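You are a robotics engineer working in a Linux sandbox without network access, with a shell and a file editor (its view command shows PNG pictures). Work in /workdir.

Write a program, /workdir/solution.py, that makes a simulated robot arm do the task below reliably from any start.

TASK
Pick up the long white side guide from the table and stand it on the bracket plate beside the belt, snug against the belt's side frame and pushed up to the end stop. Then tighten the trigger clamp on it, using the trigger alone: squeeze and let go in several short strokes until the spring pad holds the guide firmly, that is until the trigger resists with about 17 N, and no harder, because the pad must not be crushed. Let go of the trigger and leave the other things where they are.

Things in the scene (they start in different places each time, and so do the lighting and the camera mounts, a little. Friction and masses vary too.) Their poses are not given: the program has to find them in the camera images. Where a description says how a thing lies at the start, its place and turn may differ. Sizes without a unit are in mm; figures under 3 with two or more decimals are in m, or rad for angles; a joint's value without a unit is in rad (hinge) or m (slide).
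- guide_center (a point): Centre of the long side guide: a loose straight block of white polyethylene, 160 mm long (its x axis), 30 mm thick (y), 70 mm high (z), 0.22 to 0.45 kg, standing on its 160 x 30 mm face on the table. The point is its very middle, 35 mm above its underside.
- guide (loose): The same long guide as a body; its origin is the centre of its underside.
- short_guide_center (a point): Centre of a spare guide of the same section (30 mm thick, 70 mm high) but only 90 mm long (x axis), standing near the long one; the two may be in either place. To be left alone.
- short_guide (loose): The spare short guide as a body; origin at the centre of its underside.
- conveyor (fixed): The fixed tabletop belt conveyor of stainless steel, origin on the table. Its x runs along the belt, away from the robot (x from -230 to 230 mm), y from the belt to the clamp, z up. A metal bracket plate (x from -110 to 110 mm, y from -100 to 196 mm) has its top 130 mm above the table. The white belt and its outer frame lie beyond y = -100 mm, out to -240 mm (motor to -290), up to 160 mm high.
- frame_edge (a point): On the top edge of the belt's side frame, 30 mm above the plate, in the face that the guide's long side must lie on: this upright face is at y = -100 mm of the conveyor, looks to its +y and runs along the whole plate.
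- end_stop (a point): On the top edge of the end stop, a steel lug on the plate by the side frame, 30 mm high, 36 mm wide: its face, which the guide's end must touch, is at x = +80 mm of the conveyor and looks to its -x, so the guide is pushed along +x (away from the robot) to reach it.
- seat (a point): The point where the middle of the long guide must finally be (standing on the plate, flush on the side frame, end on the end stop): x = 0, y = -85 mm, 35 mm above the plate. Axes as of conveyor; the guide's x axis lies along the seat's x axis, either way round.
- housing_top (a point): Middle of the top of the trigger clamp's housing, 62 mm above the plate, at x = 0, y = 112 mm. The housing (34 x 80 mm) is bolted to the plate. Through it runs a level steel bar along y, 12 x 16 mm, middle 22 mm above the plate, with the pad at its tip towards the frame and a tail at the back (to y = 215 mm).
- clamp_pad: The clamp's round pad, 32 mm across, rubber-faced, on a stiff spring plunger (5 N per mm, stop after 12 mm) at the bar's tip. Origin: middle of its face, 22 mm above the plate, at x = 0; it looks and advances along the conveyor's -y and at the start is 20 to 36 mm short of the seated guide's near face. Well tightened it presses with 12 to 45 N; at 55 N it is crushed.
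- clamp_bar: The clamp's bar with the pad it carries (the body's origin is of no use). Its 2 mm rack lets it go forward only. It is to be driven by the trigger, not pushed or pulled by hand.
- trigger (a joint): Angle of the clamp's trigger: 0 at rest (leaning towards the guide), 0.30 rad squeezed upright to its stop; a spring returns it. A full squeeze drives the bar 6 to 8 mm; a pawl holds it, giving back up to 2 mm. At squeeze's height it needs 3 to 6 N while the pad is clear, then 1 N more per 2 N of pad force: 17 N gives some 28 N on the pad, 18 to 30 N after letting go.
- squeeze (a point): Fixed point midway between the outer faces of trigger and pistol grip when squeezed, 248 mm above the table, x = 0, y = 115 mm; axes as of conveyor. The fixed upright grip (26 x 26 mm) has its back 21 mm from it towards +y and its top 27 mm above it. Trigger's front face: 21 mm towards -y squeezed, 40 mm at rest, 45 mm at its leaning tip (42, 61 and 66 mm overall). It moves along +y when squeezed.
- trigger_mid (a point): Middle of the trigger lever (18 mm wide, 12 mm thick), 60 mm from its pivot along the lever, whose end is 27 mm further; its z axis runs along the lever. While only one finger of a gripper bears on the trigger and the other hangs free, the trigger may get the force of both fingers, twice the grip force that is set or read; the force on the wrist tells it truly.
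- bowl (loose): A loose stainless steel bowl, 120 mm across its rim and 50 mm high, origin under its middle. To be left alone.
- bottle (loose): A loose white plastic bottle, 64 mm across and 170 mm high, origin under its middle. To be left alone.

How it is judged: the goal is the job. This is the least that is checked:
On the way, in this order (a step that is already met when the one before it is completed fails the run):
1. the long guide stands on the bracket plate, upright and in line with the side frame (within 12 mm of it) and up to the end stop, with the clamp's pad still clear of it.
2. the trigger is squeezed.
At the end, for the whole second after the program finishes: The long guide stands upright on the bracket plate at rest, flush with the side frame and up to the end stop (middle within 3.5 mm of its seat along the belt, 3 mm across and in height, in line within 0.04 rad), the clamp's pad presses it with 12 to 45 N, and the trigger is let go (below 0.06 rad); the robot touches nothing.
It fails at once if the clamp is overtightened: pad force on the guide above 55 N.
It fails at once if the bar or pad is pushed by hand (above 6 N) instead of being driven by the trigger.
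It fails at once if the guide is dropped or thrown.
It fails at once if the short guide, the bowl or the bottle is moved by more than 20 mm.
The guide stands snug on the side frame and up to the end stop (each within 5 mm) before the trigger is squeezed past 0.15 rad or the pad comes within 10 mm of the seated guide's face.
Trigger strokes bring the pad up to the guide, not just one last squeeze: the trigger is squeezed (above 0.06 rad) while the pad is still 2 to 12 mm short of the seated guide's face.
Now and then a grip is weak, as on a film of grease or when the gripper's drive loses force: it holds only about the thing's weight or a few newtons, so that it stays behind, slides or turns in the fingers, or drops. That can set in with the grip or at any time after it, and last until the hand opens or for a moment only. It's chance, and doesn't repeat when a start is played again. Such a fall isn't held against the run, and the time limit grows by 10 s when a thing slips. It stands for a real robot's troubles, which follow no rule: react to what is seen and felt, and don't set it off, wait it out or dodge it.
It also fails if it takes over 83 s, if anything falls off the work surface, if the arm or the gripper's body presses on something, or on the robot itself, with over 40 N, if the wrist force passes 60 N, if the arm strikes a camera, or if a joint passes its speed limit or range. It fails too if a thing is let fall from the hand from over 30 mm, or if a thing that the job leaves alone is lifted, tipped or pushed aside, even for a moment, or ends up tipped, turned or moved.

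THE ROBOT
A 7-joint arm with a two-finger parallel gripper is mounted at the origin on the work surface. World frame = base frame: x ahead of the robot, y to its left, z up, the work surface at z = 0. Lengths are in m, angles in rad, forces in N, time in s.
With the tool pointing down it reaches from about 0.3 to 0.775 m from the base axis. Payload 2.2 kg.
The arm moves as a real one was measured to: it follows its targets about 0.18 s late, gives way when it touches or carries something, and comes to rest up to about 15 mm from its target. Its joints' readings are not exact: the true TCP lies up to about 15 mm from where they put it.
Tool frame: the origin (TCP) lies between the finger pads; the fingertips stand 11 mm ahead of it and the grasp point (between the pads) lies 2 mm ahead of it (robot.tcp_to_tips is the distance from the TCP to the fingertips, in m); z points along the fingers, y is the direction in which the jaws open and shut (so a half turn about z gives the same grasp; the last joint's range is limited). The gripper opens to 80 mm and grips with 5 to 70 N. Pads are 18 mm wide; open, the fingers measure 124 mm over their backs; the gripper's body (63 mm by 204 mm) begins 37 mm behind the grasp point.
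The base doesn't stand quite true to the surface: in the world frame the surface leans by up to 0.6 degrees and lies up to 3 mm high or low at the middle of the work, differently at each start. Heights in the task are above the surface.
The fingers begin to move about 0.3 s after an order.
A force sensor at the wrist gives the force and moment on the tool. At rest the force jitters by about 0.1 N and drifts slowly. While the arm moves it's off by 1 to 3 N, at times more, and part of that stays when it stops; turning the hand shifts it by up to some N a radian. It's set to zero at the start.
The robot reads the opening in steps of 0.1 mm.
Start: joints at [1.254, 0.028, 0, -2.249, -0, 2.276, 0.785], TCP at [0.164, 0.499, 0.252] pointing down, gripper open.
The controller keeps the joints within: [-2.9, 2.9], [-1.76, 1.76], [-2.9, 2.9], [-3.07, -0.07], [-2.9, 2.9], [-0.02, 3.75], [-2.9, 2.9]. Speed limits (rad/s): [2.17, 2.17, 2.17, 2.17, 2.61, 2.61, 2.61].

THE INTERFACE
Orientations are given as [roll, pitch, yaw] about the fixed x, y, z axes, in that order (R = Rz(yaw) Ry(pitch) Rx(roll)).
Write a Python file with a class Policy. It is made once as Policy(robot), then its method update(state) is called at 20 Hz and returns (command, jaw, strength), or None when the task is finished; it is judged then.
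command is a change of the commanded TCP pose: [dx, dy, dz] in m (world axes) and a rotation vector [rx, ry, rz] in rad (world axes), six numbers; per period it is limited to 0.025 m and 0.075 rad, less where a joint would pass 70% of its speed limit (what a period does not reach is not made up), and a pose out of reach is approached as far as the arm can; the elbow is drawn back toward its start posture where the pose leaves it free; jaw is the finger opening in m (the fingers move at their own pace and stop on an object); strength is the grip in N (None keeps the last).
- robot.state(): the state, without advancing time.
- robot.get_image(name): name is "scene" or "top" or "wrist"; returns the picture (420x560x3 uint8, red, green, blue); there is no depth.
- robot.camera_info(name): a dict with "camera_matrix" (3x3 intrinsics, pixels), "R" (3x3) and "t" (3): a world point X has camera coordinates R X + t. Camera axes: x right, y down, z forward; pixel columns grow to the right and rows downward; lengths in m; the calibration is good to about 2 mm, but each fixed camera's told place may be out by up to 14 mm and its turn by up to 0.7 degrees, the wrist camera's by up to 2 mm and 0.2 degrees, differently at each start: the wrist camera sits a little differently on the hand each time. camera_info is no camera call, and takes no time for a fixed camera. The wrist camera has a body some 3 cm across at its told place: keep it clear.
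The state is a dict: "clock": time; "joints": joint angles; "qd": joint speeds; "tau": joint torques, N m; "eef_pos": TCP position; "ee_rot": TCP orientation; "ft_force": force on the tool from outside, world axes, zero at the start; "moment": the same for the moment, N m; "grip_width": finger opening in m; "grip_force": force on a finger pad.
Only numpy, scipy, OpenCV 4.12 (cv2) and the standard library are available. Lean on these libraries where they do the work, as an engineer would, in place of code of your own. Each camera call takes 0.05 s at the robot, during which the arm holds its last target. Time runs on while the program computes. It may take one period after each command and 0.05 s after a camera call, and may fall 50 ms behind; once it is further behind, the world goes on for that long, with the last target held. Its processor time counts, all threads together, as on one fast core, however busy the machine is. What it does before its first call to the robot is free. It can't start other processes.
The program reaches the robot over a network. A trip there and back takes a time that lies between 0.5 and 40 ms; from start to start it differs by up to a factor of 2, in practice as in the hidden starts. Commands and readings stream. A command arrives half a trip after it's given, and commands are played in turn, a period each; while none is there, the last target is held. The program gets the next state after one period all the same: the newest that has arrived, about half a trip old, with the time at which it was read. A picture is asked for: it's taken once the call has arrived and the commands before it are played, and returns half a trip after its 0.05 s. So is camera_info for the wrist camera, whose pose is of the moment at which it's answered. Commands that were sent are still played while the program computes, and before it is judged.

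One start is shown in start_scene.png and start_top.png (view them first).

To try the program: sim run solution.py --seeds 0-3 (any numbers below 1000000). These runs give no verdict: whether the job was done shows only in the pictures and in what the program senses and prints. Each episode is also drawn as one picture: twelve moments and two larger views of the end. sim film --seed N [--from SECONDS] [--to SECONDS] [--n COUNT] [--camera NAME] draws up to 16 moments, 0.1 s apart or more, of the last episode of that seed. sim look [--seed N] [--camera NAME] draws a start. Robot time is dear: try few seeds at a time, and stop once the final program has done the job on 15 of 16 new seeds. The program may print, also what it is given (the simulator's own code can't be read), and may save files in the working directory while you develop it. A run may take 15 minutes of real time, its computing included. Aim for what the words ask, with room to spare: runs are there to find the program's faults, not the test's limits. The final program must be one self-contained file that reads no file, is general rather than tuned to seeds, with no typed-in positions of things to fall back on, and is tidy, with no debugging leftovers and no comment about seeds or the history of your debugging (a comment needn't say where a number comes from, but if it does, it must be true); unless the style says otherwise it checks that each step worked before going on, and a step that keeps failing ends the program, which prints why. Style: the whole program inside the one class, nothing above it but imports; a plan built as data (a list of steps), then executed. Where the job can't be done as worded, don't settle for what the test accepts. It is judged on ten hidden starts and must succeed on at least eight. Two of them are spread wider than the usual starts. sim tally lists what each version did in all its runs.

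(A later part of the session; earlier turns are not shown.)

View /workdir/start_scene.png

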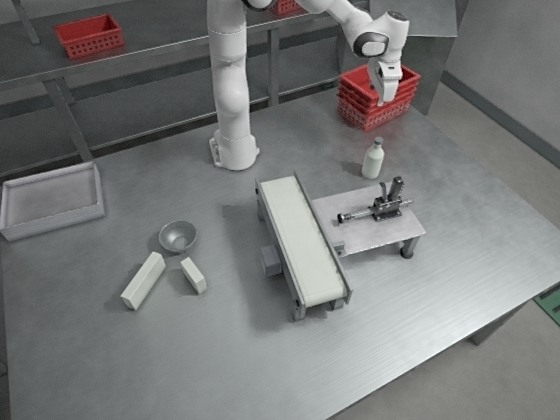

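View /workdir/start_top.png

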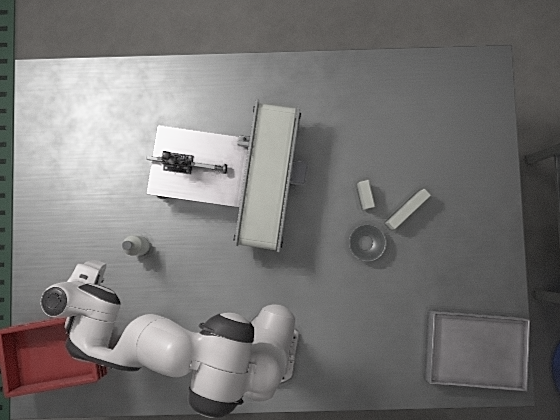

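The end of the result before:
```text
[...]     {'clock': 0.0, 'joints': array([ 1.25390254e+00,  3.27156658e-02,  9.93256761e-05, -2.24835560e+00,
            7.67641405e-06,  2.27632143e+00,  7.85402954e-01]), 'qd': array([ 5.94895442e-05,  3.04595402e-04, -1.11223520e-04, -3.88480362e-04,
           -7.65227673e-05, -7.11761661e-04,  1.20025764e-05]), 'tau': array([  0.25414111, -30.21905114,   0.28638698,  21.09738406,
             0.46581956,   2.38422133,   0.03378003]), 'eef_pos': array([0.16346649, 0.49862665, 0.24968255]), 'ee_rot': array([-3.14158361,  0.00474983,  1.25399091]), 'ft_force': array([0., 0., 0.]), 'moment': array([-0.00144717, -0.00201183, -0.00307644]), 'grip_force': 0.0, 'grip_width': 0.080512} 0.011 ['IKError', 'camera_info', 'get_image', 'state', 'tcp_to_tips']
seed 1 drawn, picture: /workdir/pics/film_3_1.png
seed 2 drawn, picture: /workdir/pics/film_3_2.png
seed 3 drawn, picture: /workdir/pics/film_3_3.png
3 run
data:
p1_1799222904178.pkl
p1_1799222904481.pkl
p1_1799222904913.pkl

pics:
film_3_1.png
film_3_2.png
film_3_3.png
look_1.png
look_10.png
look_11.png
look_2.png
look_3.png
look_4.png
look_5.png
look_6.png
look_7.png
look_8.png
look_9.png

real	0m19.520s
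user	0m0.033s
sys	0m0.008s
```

```bash
cd /workdir; cat > a1.py <<'E'
import pickle,glob,numpy as np,cv2
from scipy.spatial.transform import Rotation as Ro
np.set_printoptions(precision=4,suppress=True,linewidth=170)
rows=[]
for f in sorted(glob.glob('data/p1_*')):
    log,shots=pickle.load(open(f,'rb'));print(f)
    for n,im,ci,st in shots:
        R=np.array(ci['R']);t=np.array(ci['t']);C=-R.T@t
        if n=='wrist':
            Rt=Ro.from_euler('xyz',st['ee_rot']).as_matrix()
            print(n,round(st['clock'],2),st['eef_pos'],Rt.T@(C-st['eef_pos']),Ro.from_matrix(Rt.T@R.T).as_euler('xyz'))
        else: print(n,C,np.array(ci['camera_matrix']).ravel(),list(ci))
    print(np.array(ci['camera_matrix']),Rt.T@R.T)
    rows.append(np.hstack([s[1] for s in shots if s[0]=='wrist'][1:5]))
for st,p,rv,j in log[::4]:
    print(round(st['clock'],3),p,(st['eef_pos']-p)*1000,(Ro.from_euler('xyz',st['ee_rot'])*Ro.from_rotvec(rv).inv()).as_rotvec(),st['ft_force'].round(1),j,st['grip_width'])
cv2.imwrite('m.png',np.vstack(rows)[...,::-1])
E
python3 a1.py
```

View /workdir/m.png

```text
data/p1_1799222904178.pkl
top [ 0.2765 -0.0272  1.9127] [573.3577   0.     274.8154   0.     573.3577 199.3153   0.       0.       1.    ] ['camera_matrix', 'R', 't']
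scene [ 1.061  -0.3671  1.081 ] [388.431    0.     281.8085   0.     388.431  206.2891   0.       0.       1.    ] ['camera_matrix', 'R', 't']
wrist 0.23 [0.1635 0.4986 0.2497] [ 0.0692  0.0105 -0.0821] [-0.3249  0.001   1.5715]
wrist 4.12 [0.4479 0.1188 0.4187] [ 0.0692  0.0105 -0.0821] [-0.3249  0.001   1.5715]
top [ 0.2765 -0.0272  1.9127] [573.3577   0.     274.8154   0.     573.3577 199.3153   0.       0.       1.    ] ['camera_matrix', 'R', 't']
scene [ 1.061  -0.3671  1.081 ] [388.431    0.     281.8085   0.     388.431  206.2891   0.       0.       1.    ] ['camera_matrix', 'R', 't']
wrist 6.17 [0.4684 0.1979 0.3367] [ 0.0692  0.0105 -0.0821] [-0.3249  0.001   1.5715]
wrist 8.07 [0.4743 0.0534 0.3173] [ 0.0692  0.0105 -0.0821] [-0.3249  0.001   1.5715]
wrist 10.96 [ 0.4465 -0.3451  0.2479] [ 0.0692  0.0105 -0.0821] [-0.3249  0.001   1.5715]
wrist 12.85 [ 0.4488 -0.3439  0.2468] [ 0.0692  0.0105 -0.0821] [-0.3249  0.0009  1.5715]
[[387.5875   0.     282.3381]
 [  0.     387.5875 208.4167]
 [  0.       0.       1.    ]] [[-0.0007 -0.9477 -0.3192]
 [ 1.     -0.001   0.0007]
 [-0.0009 -0.3192  0.9477]]
data/p1_1799222904481.pkl
top [ 0.2807 -0.0174  1.9043] [573.3577   0.     274.8154   0.     573.3577 199.3153   0.       0.       1.    ] ['camera_matrix', 'R', 't']
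scene [ 1.0681 -0.3815  1.0472] [388.431    0.     281.8085   0.     388.431  206.2891   0.       0.       1.    ] ['camera_matrix', 'R', 't']
wrist 0.23 [0.1635 0.4986 0.2497] [ 0.0692  0.0105 -0.0821] [-0.3249  0.001   1.5715]
wrist 4.13 [0.4479 0.1188 0.4187] [ 0.0692  0.0105 -0.0821] [-0.3249  0.001   1.5715]
top [ 0.2807 -0.0174  1.9043] [573.3577   0.     274.8154   0.     573.3577 199.3153   0.       0.       1.    ] ['camera_matrix', 'R', 't']
scene [ 1.0681 -0.3815  1.0472] [388.431    0.     281.8085   0.     388.431  206.2891   0.       0.       1.    ] ['camera_matrix', 'R', 't']
wrist 6.17 [0.4684 0.1979 0.3367] [ 0.0692  0.0105 -0.0821] [-0.3249  0.001   1.5715]
wrist 8.07 [0.4743 0.0534 0.3173] [ 0.0692  0.0105 -0.0821] [-0.3249  0.001   1.5715]
wrist 10.98 [ 0.4465 -0.3451  0.2478] [ 0.0691  0.0105 -0.0821] [-0.3249  0.0011  1.5715]
wrist 12.88 [ 0.4488 -0.3439  0.2468] [ 0.0692  0.0105 -0.0821] [-0.3249  0.001   1.5715]
[[387.5875   0.     282.3381]
 [  0.     387.5875 208.4167]
 [  0.       0.       1.    ]] [[-0.0007 -0.9477 -0.3192]
 [ 1.     -0.001   0.0007]
 [-0.001  -0.3192  0.9477]]
data/p1_1799222904913.pkl
top [ 0.28   -0.0187  1.9166] [573.3577   0.     274.8154   0.     573.3577 199.3153   0.       0.       1.    ] ['camera_matrix', 'R', 't']
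scene [ 1.068  -0.3578  1.0744] [388.431    0.     281.8085   0.     388.431  206.2891   0.       0.       1.    ] ['camera_matrix', 'R', 't']
wrist 0.23 [0.1635 0.4986 0.2497] [ 0.0692  0.0105 -0.0821] [-0.3249  0.001   1.5715]
wrist 4.14 [0.4479 0.1188 0.4187] [ 0.0692  0.0105 -0.0821] [-0.3249  0.0008  1.5714]
top [ 0.28   -0.0187  1.9166] [573.3577   0.     274.8154   0.     573.3577 199.3153   0.       0.       1.    ] ['camera_matrix', 'R', 't']
scene [ 1.068  -0.3578  1.0744] [388.431    0.     281.8085   0.     388.431  206.2891   0.       0.       1.    ] ['camera_matrix', 'R', 't']
wrist 6.18 [0.4684 0.1979 0.3367] [ 0.0692  0.0105 -0.0821] [-0.3249  0.001   1.5715]
wrist 8.08 [0.4743 0.0534 0.3173] [ 0.0692  0.0105 -0.0821] [-0.3249  0.001   1.5715]
wrist 10.98 [ 0.4465 -0.3451  0.2478] [ 0.0692  0.0105 -0.0821] [-0.3249  0.0011  1.5715]
wrist 12.88 [ 0.4488 -0.3439  0.2468] [ 0.0692  0.0105 -0.0821] [-0.3249  0.001   1.5715]
[[387.5875   0.     282.3381]
 [  0.     387.5875 208.4167]
 [  0.       0.       1.    ]] [[-0.0007 -0.9477 -0.3192]
 [ 1.     -0.001   0.0007]
 [-0.001  -0.3192  0.9477]]
0.0 [0.1635 0.4986 0.2497] [0. 0. 0.] [-0. -0. -0.] [0. 0. 0.] 0.08 0.080512
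0.433 [0.1736 0.4913 0.2623] [-10.0737   7.292  -12.6164] [-0.0003  0.0002  0.0335] [-0.2 -0.  -0.2] 0.08 0.080512
0.633 [0.1989 0.4731 0.2938] [-27.0774  22.4042 -40.6171] [ 0.0011 -0.0005  0.0986] [-2.1  1.5 -1.1] 0.08 0.080068
0.833 [0.2317 0.4493 0.3348] [-32.8798  30.2825 -54.914 ] [-0.0014  0.002   0.1312] [ 0.2 -0.3 -0.2] 0.08 0.080068
1.033 [0.2646 0.4256 0.3758] [-31.4241  29.5644 -50.9521] [0.0043 0.006  0.133 ] [0.3 0.  0.7] 0.08 0.080068
1.233 [0.2899 0.4073 0.4074] [-24.7152  22.0608 -38.5232] [0.0118 0.0077 0.1094] [-0.6 -1.9  0.8] 0.08 0.080068
1.433 [0.3  0.4  0.42] [-10.3827  10.0334 -18.8941] [0.0162 0.0068 0.06  ] [ 0.9 -1.  -1.1] 0.08 0.080068
1.633 [0.3051 0.3904 0.42  ] [-4.7473 12.369  -5.5762] [0.0184 0.0059 0.0494] [ 0.3 -0.4  0.2] 0.08 0.080068
1.833 [0.3189 0.3647 0.42  ] [-12.7449  32.446   -5.5745] [0.0126 0.0054 0.0906] [ 0.2  0.5 -0.7] 0.08 0.080068
2.033 [0.3389 0.3274 0.42  ] [-15.1763  49.2733  -4.4013] [0.0054 0.0045 0.1263] [-0.6  1.4 -0.1] 0.08 0.080068
2.233 [0.3626 0.2832 0.42  ] [-15.2311  55.4641  -3.1545] [0.0034 0.0042 0.1476] [-0.7  1.2 -0.7] 0.08 0.080068
2.433 [0.3874 0.2368 0.42  ] [-15.4246  55.3261  -2.083 ] [0.0041 0.003  0.1556] [-1.2  0.2  0.7] 0.08 0.080068
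2.633 [0.4111 0.1926 0.42  ] [-14.5782  50.9542  -1.8314] [0.0055 0.0015 0.1505] [-0.5 -1.5  0.4] 0.08 0.080068
2.833 [0.4311 0.1553 0.42  ] [-11.8851  42.455   -2.1427] [0.0067 0.0013 0.1317] [-1.2  0.8 -1.4] 0.08 0.080068
3.033 [0.4449 0.1296 0.42  ] [-9.1983 29.2011 -2.9773] [0.0087 0.003  0.0994] [ 0.8 -0.7  1.1] 0.08 0.080068
3.233 [0.45 0.12 0.42] [-5.3068 11.5829 -3.2862] [0.0106 0.0038 0.0536] [ 0.5 -2.5 -0.5] 0.08 0.080068
3.433 [0.45 0.12 0.42] [-2.0333 -0.0511 -3.2552] [0.0105 0.0036 0.0237] [-0.1 -0.2 -0. ] 0.08 0.080068
3.633 [0.45 0.12 0.42] [-2.0477 -0.4693 -2.594 ] [0.0063 0.0011 0.0205] [-0.1 -0.3  0.1] 0.08 0.080068
3.833 [0.45 0.12 0.42] [-2.2827 -0.1582 -1.8055] [ 0.0009 -0.002   0.0201] [-0.4  0.   0.3] 0.08 0.080068
4.033 [0.45 0.12 0.42] [-2.1716 -0.9045 -1.3231] [-0.004  -0.0044  0.0175] [ 0.2 -0.2 -0.2] 0.08 0.080068
4.483 [0.4521 0.1283 0.4117] [-4.1271 -9.5309  6.7656] [-0.0103 -0.0055  0.0156] [-0.3 -0.1  0.5] 0.08 0.080068
4.683 [0.457  0.1482 0.3918] [ -8.2623 -22.5728  21.9877] [-0.0106 -0.0018  0.0198] [-0.7 -1.1  1.7] 0.08 0.080068
4.883 [0.463  0.1718 0.3682] [ -8.3211 -26.2482  28.6794] [-0.0106 -0.0034  0.0219] [ 0.8 -1.2  1.3] 0.08 0.080068
5.083 [0.4679 0.1917 0.3483] [ -6.4606 -22.2877  22.7567] [-0.014  -0.0016  0.0223] [ 0.2 -0.  -1.9] 0.08 0.080068
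5.283 [0.47 0.2  0.34] [ -3.1917 -11.5885   8.4535] [-0.0172  0.0014  0.0222] [ 0.2  0.3 -0.4] 0.08 0.080068
5.483 [0.47 0.2  0.34] [-1.4143 -3.3192 -2.8259] [-0.0198  0.0048  0.0226] [-0.4  0.5 -0.6] 0.08 0.080068
5.683 [0.47 0.2  0.34] [-1.3663 -2.7825 -3.2975] [-0.0192  0.0049  0.0224] [-0.1 -0.4 -0.1] 0.08 0.080068
5.883 [0.47 0.2  0.34] [-1.4455 -2.5299 -3.2796] [-0.0188  0.005   0.0225] [ 0.  -0.6  0.2] 0.08 0.080068
6.083 [0.47 0.2  0.34] [-1.6104 -2.1486 -3.27  ] [-0.0187  0.005   0.023 ] [-0.3 -0.3  0.1] 0.08 0.080068
6.383 [0.47   0.1844 0.3379] [-1.4202 12.9965 -1.1734] [-0.0188  0.0049  0.0217] [-0.4  0.2 -0.2] 0.08 0.080068
6.583 [0.47   0.1472 0.333 ] [ 1.9986 40.0935  2.8862] [-0.0194  0.007   0.0017] [ 0.6  0.3 -0.3] 0.08 0.080068
6.783 [0.47   0.1028 0.327 ] [ 6.6332 51.2422  2.5121] [-0.0174  0.0156 -0.013 ] [ 1.1  1.2 -0.9] 0.08 0.080068
6.983 [0.47   0.0656 0.3221] [ 8.1648 41.7718  1.5766] [-0.0077  0.0203 -0.0199] [ 1.1 -1.3  0.9] 0.08 0.080068
7.183 [0.47 0.05 0.32] [ 6.6834 18.7493 -0.4326] [-0.0004  0.0202 -0.0231] [ 0.5 -1.1  0.1] 0.08 0.080068
7.383 [0.47 0.05 0.32] [ 4.8975  2.8832 -2.5629] [ 0.0026  0.0195 -0.0239] [-0.4 -0.5 -0.1] 0.08 0.080068
7.583 [0.47 0.05 0.32] [ 4.3664  3.3406 -2.9253] [ 0.0025  0.0191 -0.0217] [ 0.1 -0.2  0.4] 0.08 0.080068
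7.783 [0.47 0.05 0.32] [ 4.2638  4.1021 -2.833 ] [ 0.0008  0.0186 -0.02  ] [-0.4 -0.1 -0.1] 0.08 0.080068
7.983 [0.47 0.05 0.32] [ 4.2728  3.6536 -2.7458] [-0.0011  0.0182 -0.0201] [-0.2 -0.1  0.1] 0.08 0.080068
8.283 [0.4694 0.0388 0.318 ] [ 4.8205 14.1631 -0.8189] [-0.003   0.0178 -0.0195] [-0.3  0.2  0.1] 0.08 0.080068
8.483 [0.4679 0.0084 0.3127] [ 6.4417 34.9788  2.4664] [-0.0027  0.0182 -0.0181] [ 0.9 -0.   0. ] 0.08 0.080068
8.683 [ 0.4657 -0.0364  0.3049] [ 8.1538 50.6994  5.0166] [ 0.0003  0.0185 -0.0183] [0.4 1.1 0. ] 0.08 0.080068
8.883 [ 0.463  -0.0908  0.2954] [ 8.14   58.2396  7.6626] [ 0.0029  0.0161 -0.0196] [-0.6  0.1 -0.1] 0.08 0.080068
9.083 [ 0.46  -0.15   0.285] [ 4.3463 62.3538 12.3187] [ 0.0082  0.0076 -0.0203] [ 0.1 -1.1 -0.6] 0.08 0.080068
9.283 [ 0.457  -0.2092  0.2746] [-1.2376 63.6277 13.1469] [ 0.01   -0.0013 -0.0192] [ 0.1 -1.  -0. ] 0.08 0.080068
9.483 [ 0.4543 -0.2636  0.2651] [-6.7323 60.0034 10.7554] [-0.0002 -0.0005 -0.0146] [-0.2  0.  -1.2] 0.08 0.080068
9.683 [ 0.4521 -0.3084  0.2573] [-8.1358 51.9424  9.5647] [-0.0023  0.0009 -0.0134] [ 1.2 -1.9 -0.8] 0.08 0.080068
9.883 [ 0.4506 -0.3388  0.252 ] [-8.2588 38.2208  6.7212] [-0.0018  0.0032 -0.0137] [-0.2 -0.4 -0.6] 0.08 0.080068
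10.083 [ 0.45 -0.35  0.25] [-8.3844 17.529   2.0765] [-0.0047  0.006  -0.0149] [-0.5 -1.1  0.2] 0.08 0.080068
10.283 [ 0.45 -0.35  0.25] [-7.4678  3.6798 -1.5162] [-0.0086  0.0089 -0.0157] [-0.1 -0.8 -0.2] 0.08 0.080068
10.483 [ 0.45 -0.35  0.25] [-4.7496  4.368  -1.7497] [-0.0073  0.0069 -0.012 ] [-0.5 -0.  -0.1] 0.08 0.080068
10.683 [ 0.45 -0.35  0.25] [-3.7099  5.0052 -1.7824] [-0.0049  0.0047 -0.0105] [-0.1 -0.  -0.2] 0.08 0.080068
10.883 [ 0.45 -0.35  0.25] [-3.6294  4.8355 -2.0427] [-0.0022  0.0031 -0.0111] [-0.4 -0.4  0.1] 0.08 0.080068
11.183 [ 0.45 -0.35  0.25] [-3.2083  5.0472 -2.2616] [ 0.0005  0.0013 -0.0922] [-0.1 -0.4  0.1] 0.04 0.080068
11.383 [ 0.45 -0.35  0.25] [-2.4394  5.7749 -2.4675] [ 0.0033 -0.0002 -0.209 ] [-0.2 -1.2 -0.5] 0.04 0.07592399999999999
11.583 [ 0.45 -0.35  0.25] [-2.3786  5.5131 -2.6956] [ 0.007  -0.002  -0.2612] [ 0.4 -0.5 -1. ] 0.04 0.056831999999999994
11.783 [ 0.45 -0.35  0.25] [-2.2726  5.3074 -2.8735] [ 0.0108 -0.0042 -0.2348] [-0.3 -0.3  1. ] 0.04 0.040847999999999995
11.983 [ 0.45 -0.35  0.25] [-1.8991  5.5473 -3.0107] [ 0.0137 -0.0067 -0.1274] [-0.5  0.3  0.9] 0.04 0.039959999999999996
12.183 [ 0.45 -0.35  0.25] [-1.6088  5.7916 -3.0904] [ 0.014  -0.0076 -0.0408] [ 0.4 -0.   0.1] 0.04 0.039959999999999996
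12.383 [ 0.45 -0.35  0.25] [-1.2704  6.164  -3.1412] [ 0.0132 -0.007  -0.0258] [-0.1 -0.1  0.2] 0.04 0.039959999999999996
12.583 [ 0.45 -0.35  0.25] [-1.1503  6.2662 -3.1785] [ 0.0131 -0.0068 -0.0234] [-0.1 -0.3  0. ] 0.04 0.039959999999999996
12.783 [ 0.45 -0.35  0.25] [-1.1888  6.167  -3.2171] [ 0.0131 -0.0068 -0.0225] [ 0.  -0.2  0.1] 0.04 0.039959999999999996
```

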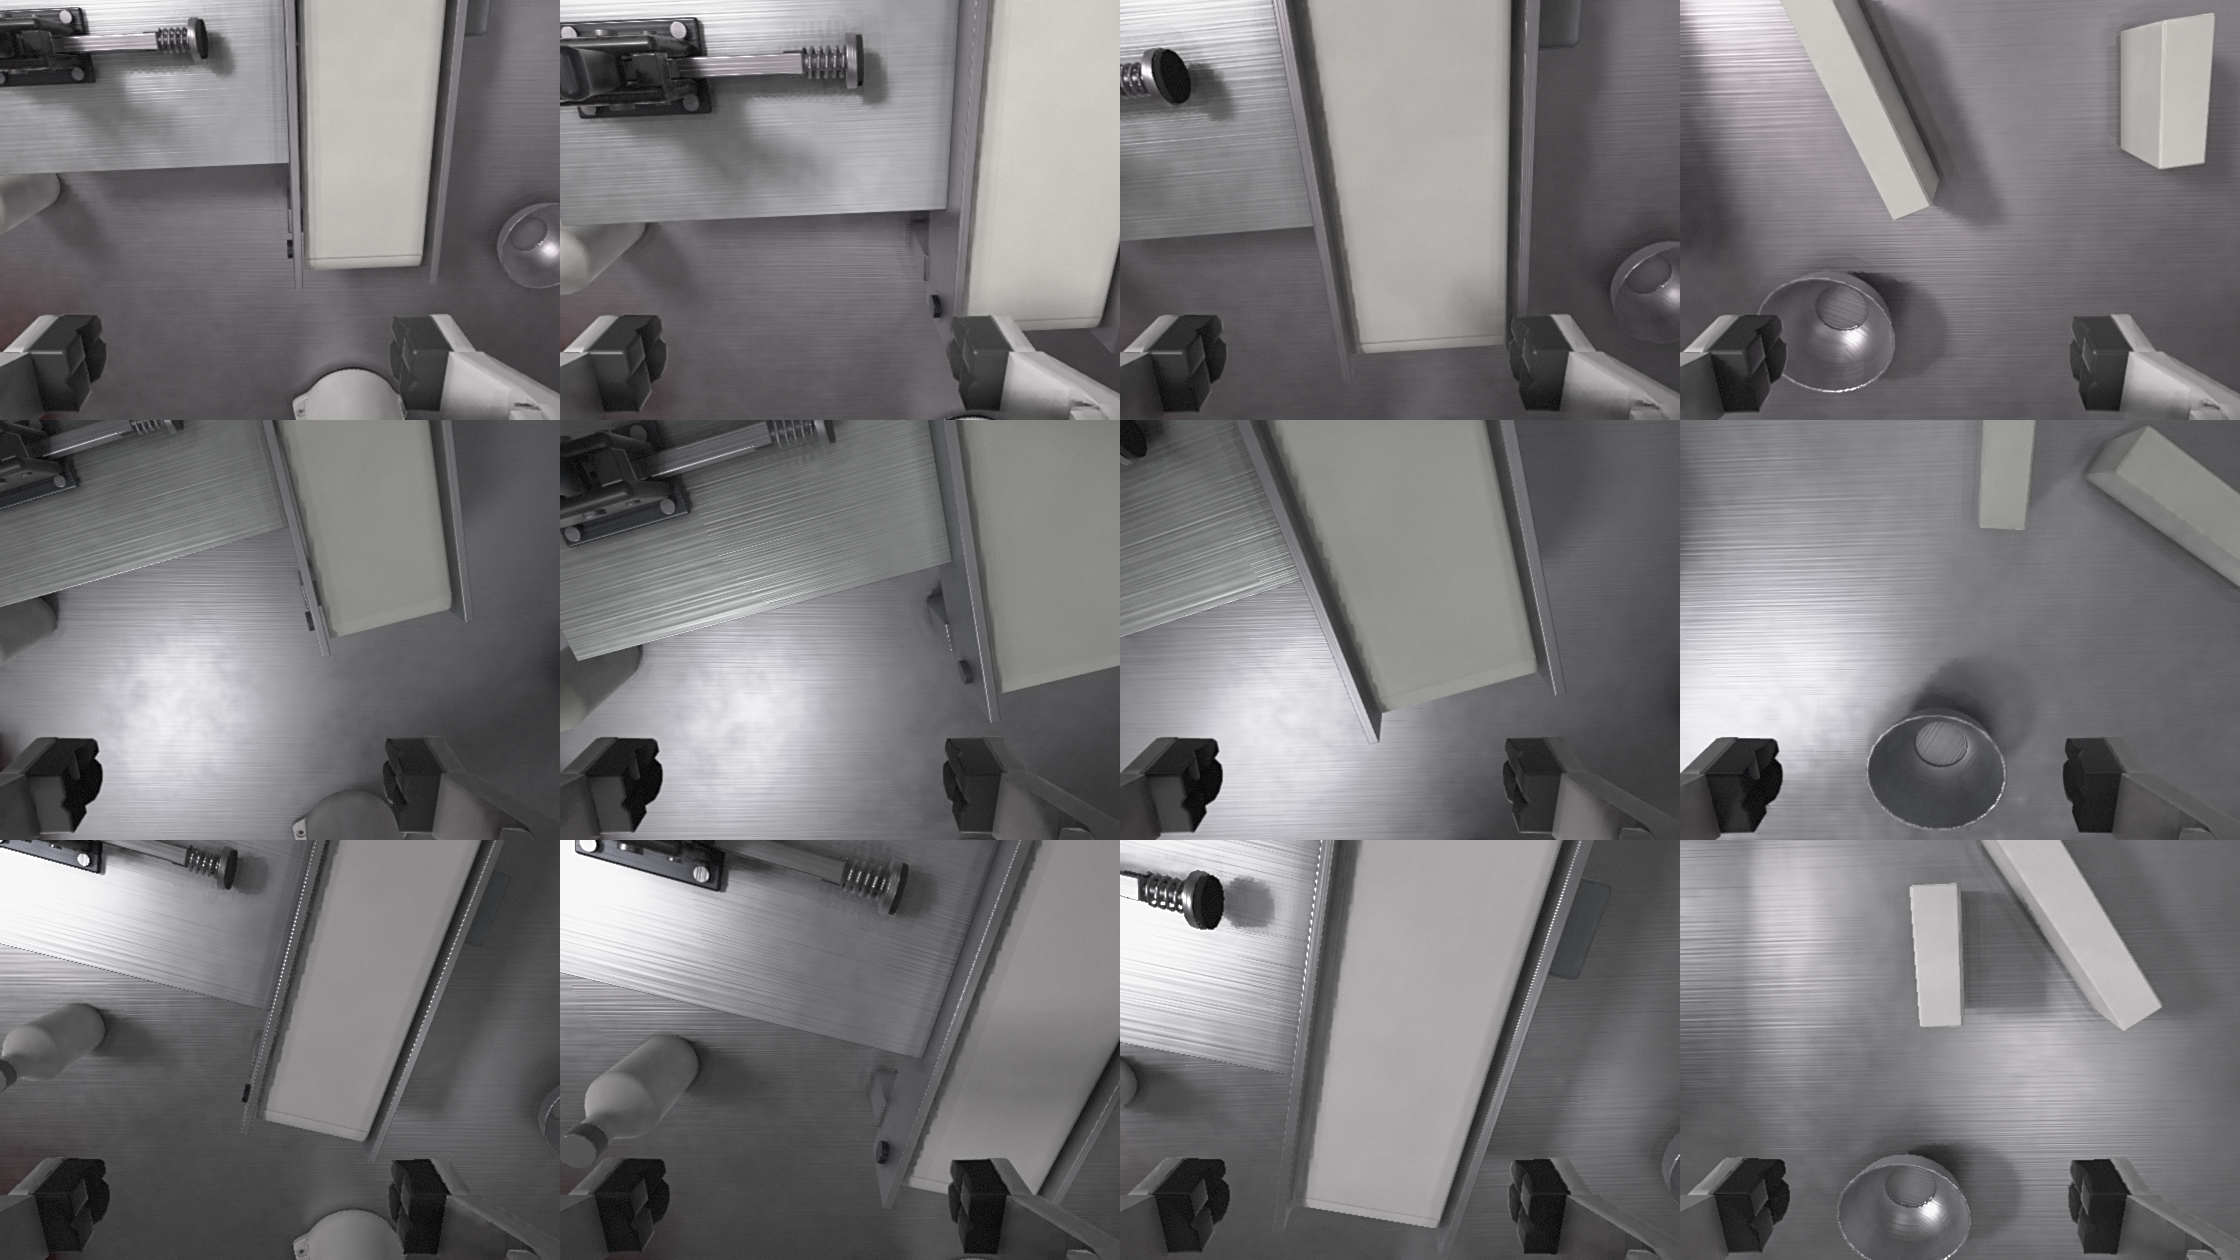

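```bash
cd /workdir; cat > probe2.py <<'E'
import pickle,time
class Policy:
    def __init__(s,r):
        d={n:(r.get_image(n),r.camera_info(n)) for n in('top','scene')}
        f='data/st_%d.pkl'%(time.time()*1e6); pickle.dump(d,open(f,'wb')); print(f)
    def update(s,st): return None
E
sim run probe2.py --seeds 0-29 > data/st_index.txt; grep -c data/ data/st_index.txt; head -5 data/st_index.txt
python3 - <<'E'
import re,os,pickle,cv2,numpy as np
t=open('data/st_index.txt').read()
for s,f in re.findall(r'seed (\d+): ran.*?(data/st_\d+.pkl)',t,re.S): os.rename(f,f'data/start_{int(s):03d}.pkl')
ims=[pickle.load(open(f'data/start_{s:03d}.pkl','rb'))['top'][0][40:320,80:520] for s in range(10,30)]
cv2.imwrite('m.png',np.vstack([np.hstack(ims[i*4:i*4+4]) for i in range(5)])[...,::-1])
def ch(i):
    f=cv2.GaussianBlur(i.astype(np.float32),(0,0),0.8)+5;c=np.log(f[...,1]/f[...,2]);return np.clip((c-np.median(c))*1000+100,0,255)
ims=[ch(i) for i in ims]
cv2.imwrite('m2.png',np.vstack([np.hstack(ims[i*4:i*4+4]) for i in range(5)]).astype(np.uint8))
E
```

View /workdir/m.png

View /workdir/m2.png

```text
30
seed 0: ran (1.42 s)
  peaks (forces smoothed over 0.04 s; joint_speed as a share of its limit): {'wrist_N': 0.03, 'joint_speed': 0.0}
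  printed:
    data/st_1799222968111049.pkl
seed 1: ran (1.44 s)
```

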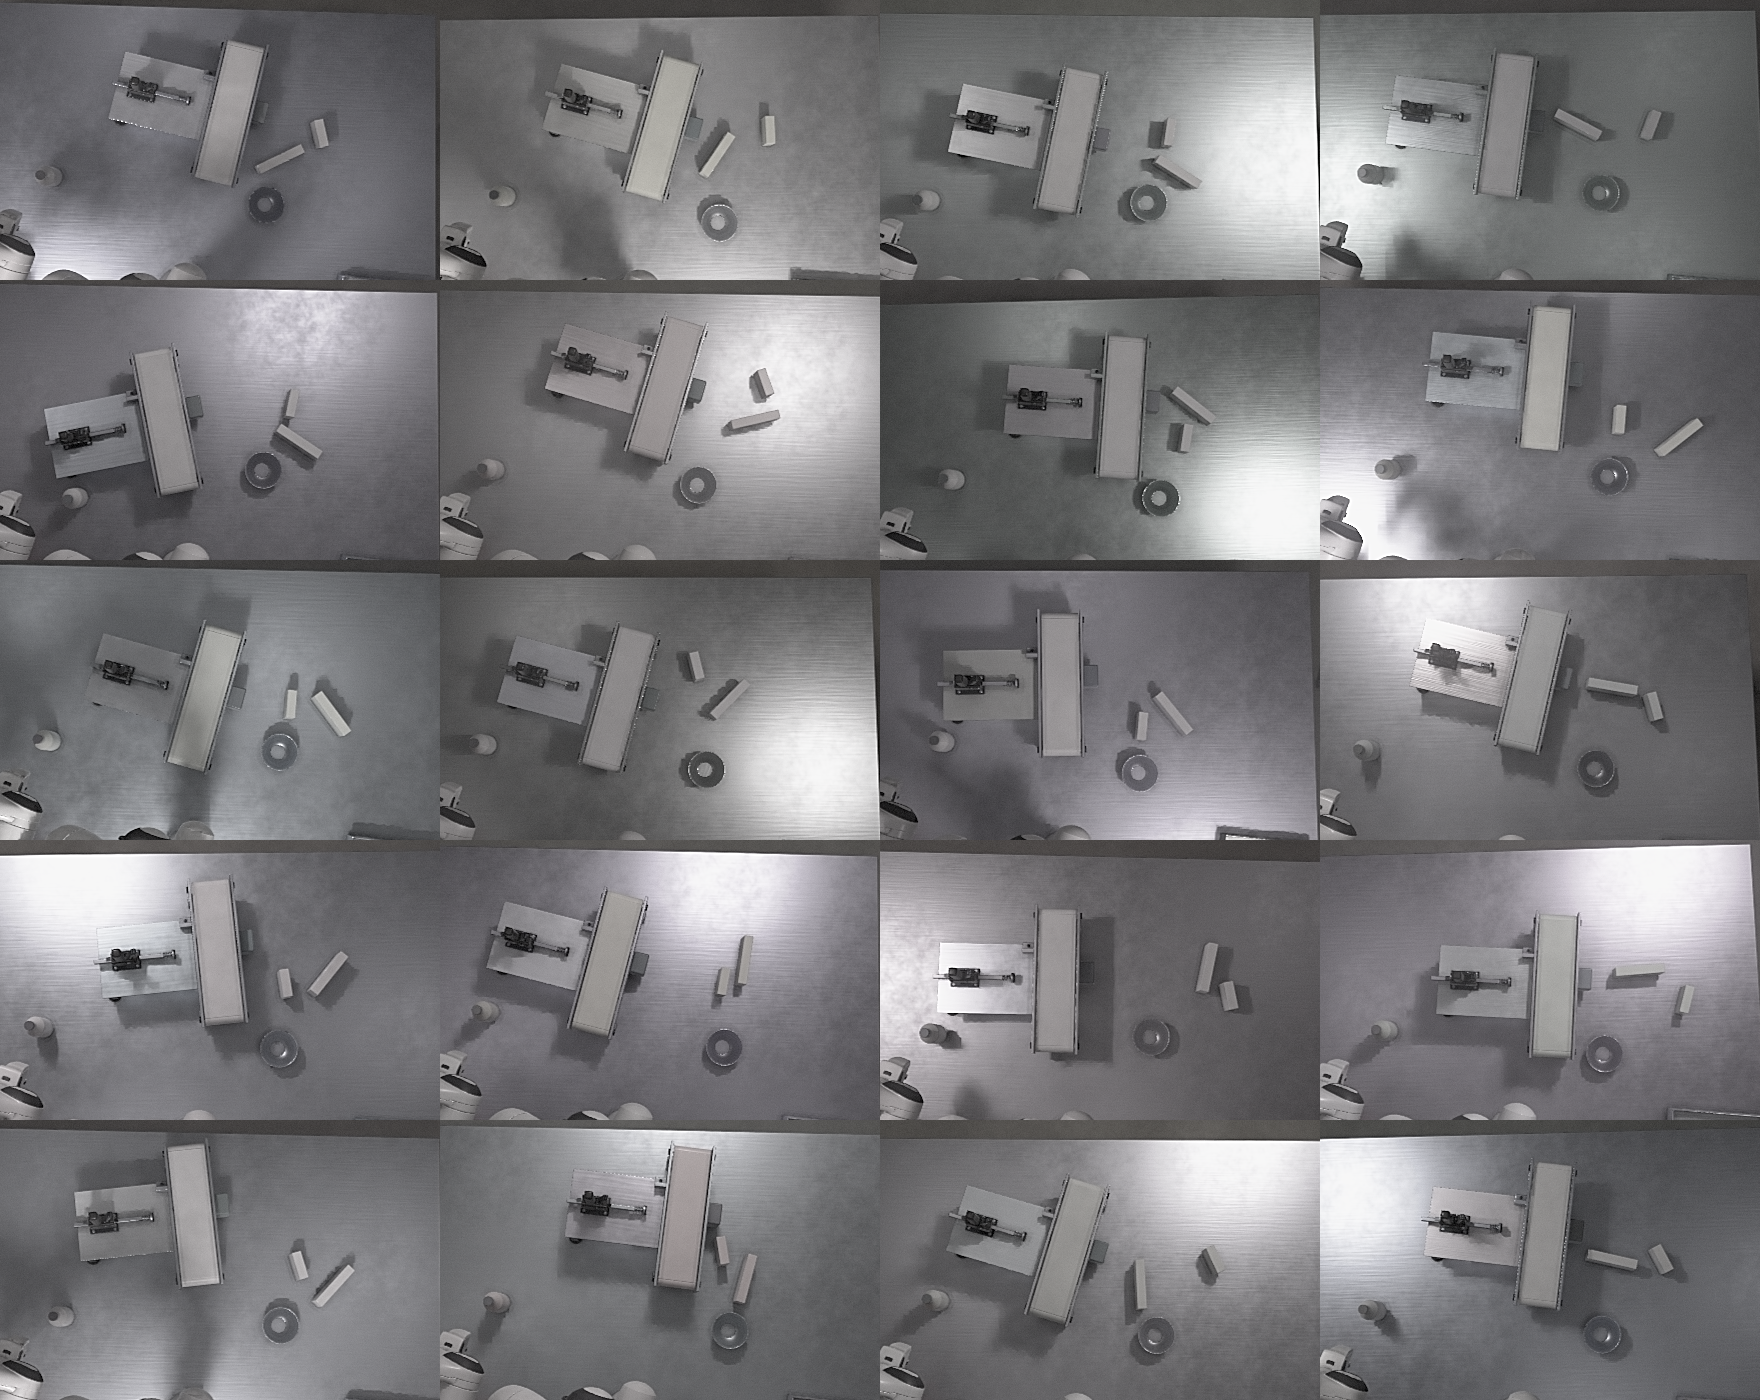

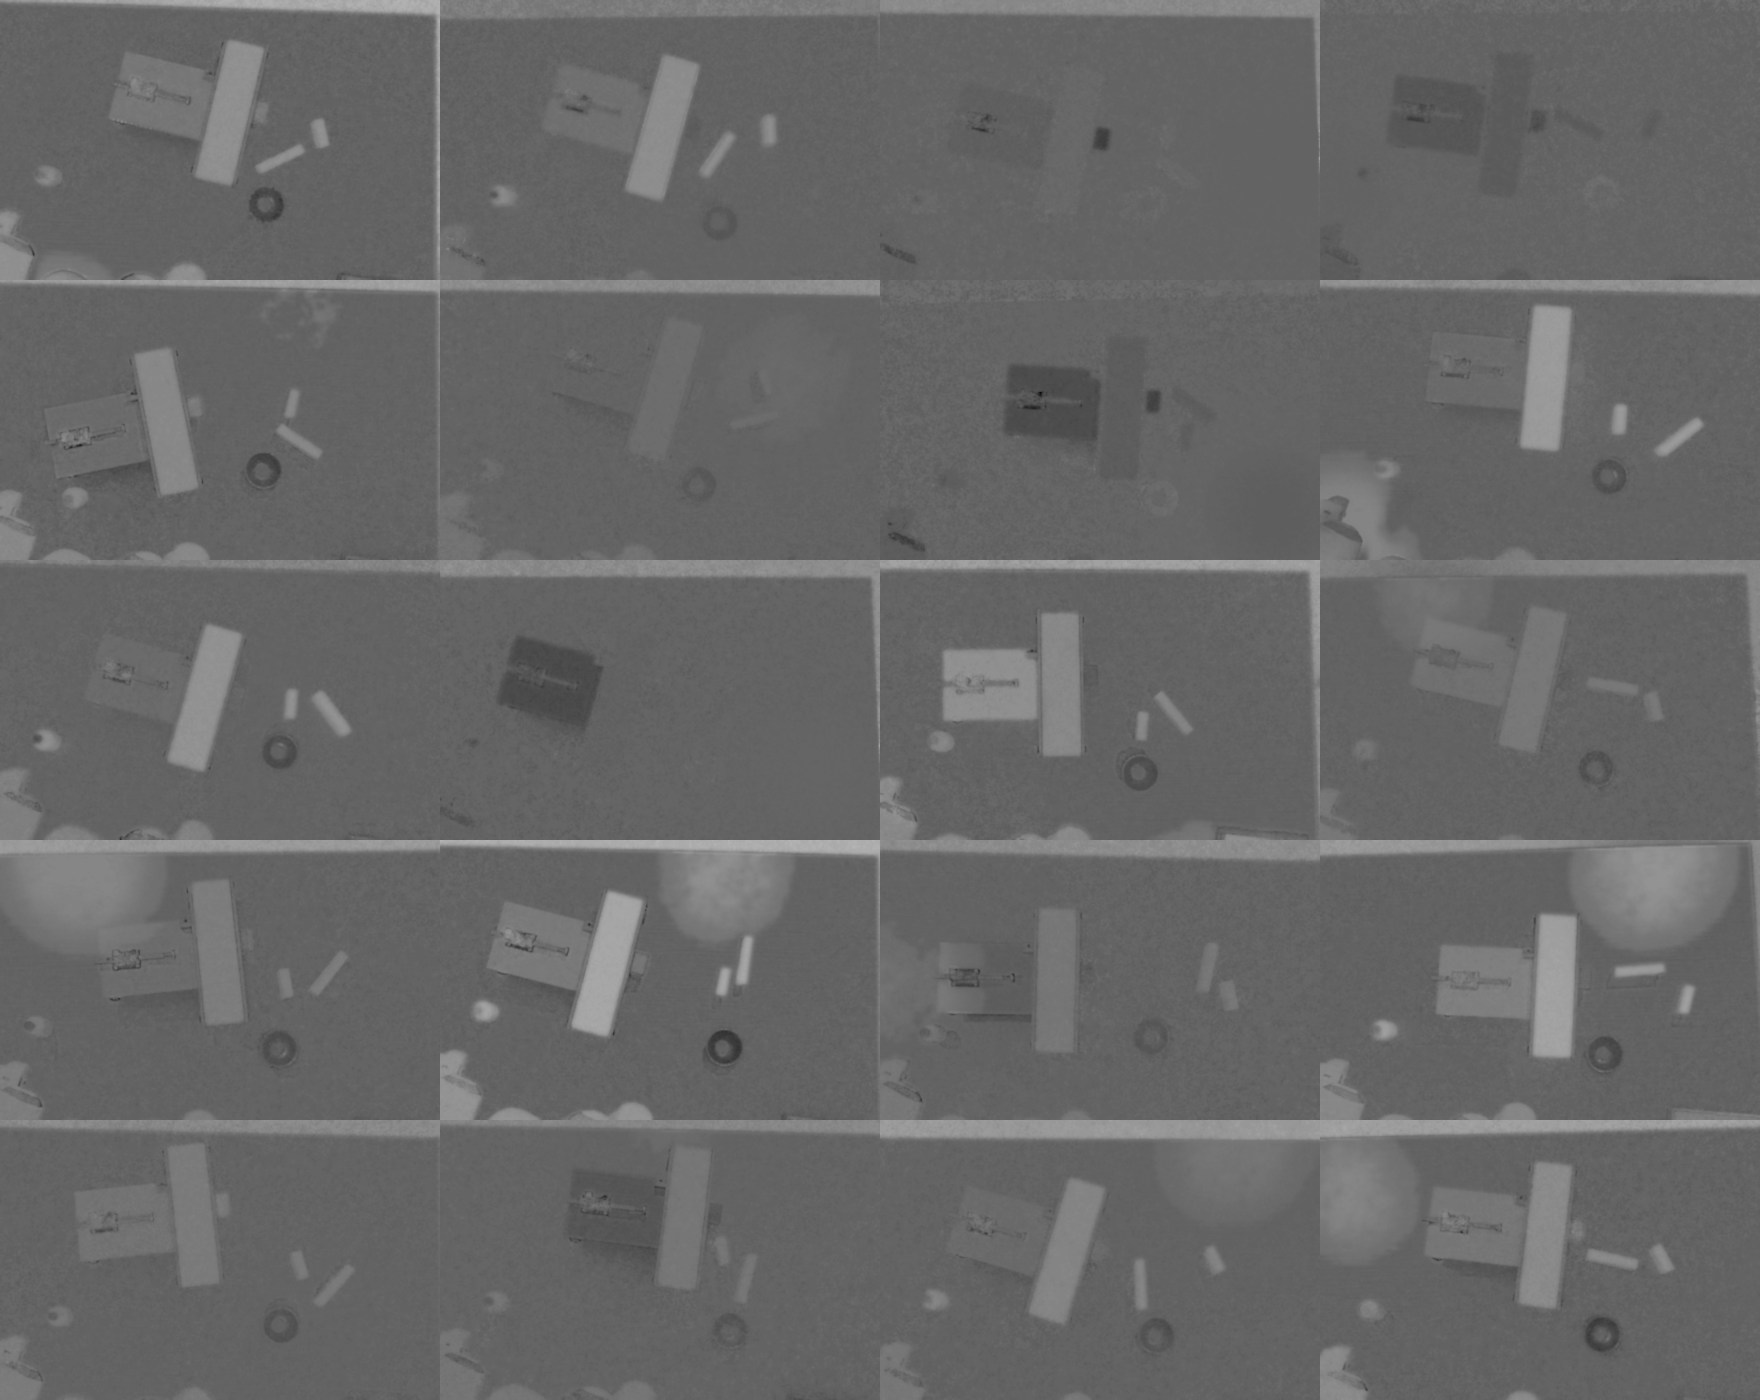

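```bash
cd /workdir; cat > v0.py <<'E'
import pickle,numpy as np,cv2,time
from scipy.spatial.transform import Rotation as Ro
def P(ci): return np.array(ci['camera_matrix'])@np.c_[ci['R'],ci['t']]
def rect(im,ci,z,x0,y0,res,n,pose=(0,0,0)):
    c,s=np.cos(pose[2]),np.sin(pose[2])
    T=np.array([[c,-s,0,pose[0]],[s,c,0,pose[1]],[0,0,1,0],[0,0,0,1]])
    H=P(ci)@T@np.array([[res,0,x0],[0,res,y0],[0,0,z],[0,0,1]])
    return cv2.warpPerspective(im,H,n,flags=cv2.INTER_CUBIC|cv2.WARP_INVERSE_MAP)
def field(im):
    g=np.log(im.astype(np.float32).mean(2)+10);g=cv2.GaussianBlur(g,(0,0),.8)
    gx=cv2.Sobel(g,-1,1,0)/8;gy=cv2.Sobel(g,-1,0,1)/8;m=gx*gx+gy*gy+.02**2
    return np.dstack([(gx*gx-gy*gy)/m,2*gx*gy/m])
def rc(x0,x1,y0,y1): return [((x0,y0),(x1,y0)),((x0,y1),(x1,y1)),((x0,y0),(x0,y1)),((x1,y0),(x1,y1))]
def find(im,ci):
    res=.003;L={.13:rc(-.11,.11,-.1,.196)[1:],.155:rc(-.222,.222,-.228,-.112)}
    F={z:field(rect(im,ci,z,-.1,-.6,res,(400,450))) for z in L};best=(-1,)
    for a in np.arange(-.6,.6,.025):
        R=np.array([[np.cos(a),-np.sin(a)],[np.sin(a),np.cos(a)]]);S=0
        for z in L:
            T=np.zeros((241,241,2),np.float32)
            for p,q in L[z]:
                p=R@p;q=R@q;d=q-p;th=np.arctan2(d[1],d[0])+np.pi/2
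                cv2.line(T,tuple(np.rint(p/res+120).astype(int)),tuple(np.rint(q/res+120).astype(int)),(np.cos(2*th),np.sin(2*th)))
            S=S+cv2.matchTemplate(F[z],T,cv2.TM_CCORR)
        _,v,_,l=cv2.minMaxLoc(S)
        if v>best[0]:best=(v,(l[0]+120)*res-.1,(l[1]+120)*res-.6,a)
    return best
if __name__=='__main__':
    acc=0
    for s in range(30):
        im,ci=pickle.load(open(f'data/start_{s:03d}.pkl','rb'))['top'];t=time.time();b=find(im,ci);print(s,np.round(b,3),round(time.time()-t,2))
        acc=acc+rect(im,ci,.14,-.3,-.35,.0007,(860,860),b[1:]).astype(float)/30
    cv2.imwrite('m.png',acc[::-1,:,::-1])
E
python3 v0.py
```

View /workdir/m.png

```text
0 [ 4.9064e+02  6.1700e-01  5.1000e-02 -3.0000e-01] 1.3
1 [4.6941e+02 5.4800e-01 2.5500e-01 2.7500e-01] 1.27
2 [ 4.89627e+02  5.69000e-01  2.01000e-01 -2.50000e-01] 1.25
3 [5.1951e+02 5.3300e-01 1.9800e-01 5.0000e-02] 1.23
4 [ 4.92917e+02  5.66000e-01  2.10000e-01 -2.75000e-01] 1.23
5 [ 4.92884e+02  5.54000e-01  1.38000e-01 -1.50000e-01] 1.21
6 [ 4.7939e+02  5.0900e-01  2.0100e-01 -7.5000e-02] 1.18
7 [ 5.03157e+02  5.48000e-01  1.59000e-01 -1.50000e-01] 0.94
8 [4.8057e+02 5.0900e-01 1.8600e-01 1.5000e-01] 1.01
9 [4.16455e+02 4.76000e-01 9.00000e-02 1.50000e-01] 1.0
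10 [ 4.72818e+02  6.05000e-01  3.00000e-02 -2.25000e-01] 1.03
11 [ 4.25426e+02  5.75000e-01  6.00000e-02 -3.00000e-01] 1.03
12 [ 5.16066e+02  5.36000e-01  1.56000e-01 -2.00000e-01] 0.97
13 [ 4.60419e+02  5.90000e-01  1.80000e-01 -1.50000e-01] 1.44
14 [5.18558e+02 4.37000e-01 2.28000e-01 2.25000e-01] 1.33
15 [ 4.42887e+02  6.35000e-01  6.00000e-02 -2.75000e-01] 1.11
16 [ 4.9484e+02  5.6300e-01 -9.0000e-03 -1.0000e-01] 1.28
17 [ 5.17432e+02  6.26000e-01  7.80000e-02 -7.50000e-02] 1.3
18 [ 4.16605e+02  5.36000e-01  1.32000e-01 -2.50000e-01] 1.11
19 [ 4.59231e+02  5.66000e-01  1.92000e-01 -2.50000e-01] 1.2
20 [4.94872e+02 5.36000e-01 1.56000e-01 0.00000e+00] 0.97
21 [ 4.5425e+02  6.4100e-01  7.8000e-02 -2.5000e-01] 0.99
22 [4.4737e+02 5.7200e-01 8.4000e-02 7.5000e-02] 0.98
23 [ 4.92001e+02  5.81000e-01  2.16000e-01 -2.50000e-01] 1.24
24 [5.18952e+02 4.91000e-01 2.43000e-01 0.00000e+00] 1.45
25 [ 5.09663e+02  4.64000e-01  1.20000e-02 -7.50000e-02] 1.47
26 [5.30441e+02 6.02000e-01 1.65000e-01 1.00000e-01] 1.45
27 [ 4.49545e+02  6.50000e-01 -6.00000e-03 -1.00000e-01] 1.29
28 [ 4.96939e+02  5.87000e-01  1.92000e-01 -2.75000e-01] 0.98
29 [ 4.20534e+02  5.99000e-01  7.20000e-02 -1.25000e-01] 1.04
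[ WARN:0@36.080] global loadsave.cpp:1063 imwrite_ Unsupported depth image for selected encoder is fallbacked to CV_8U.
```

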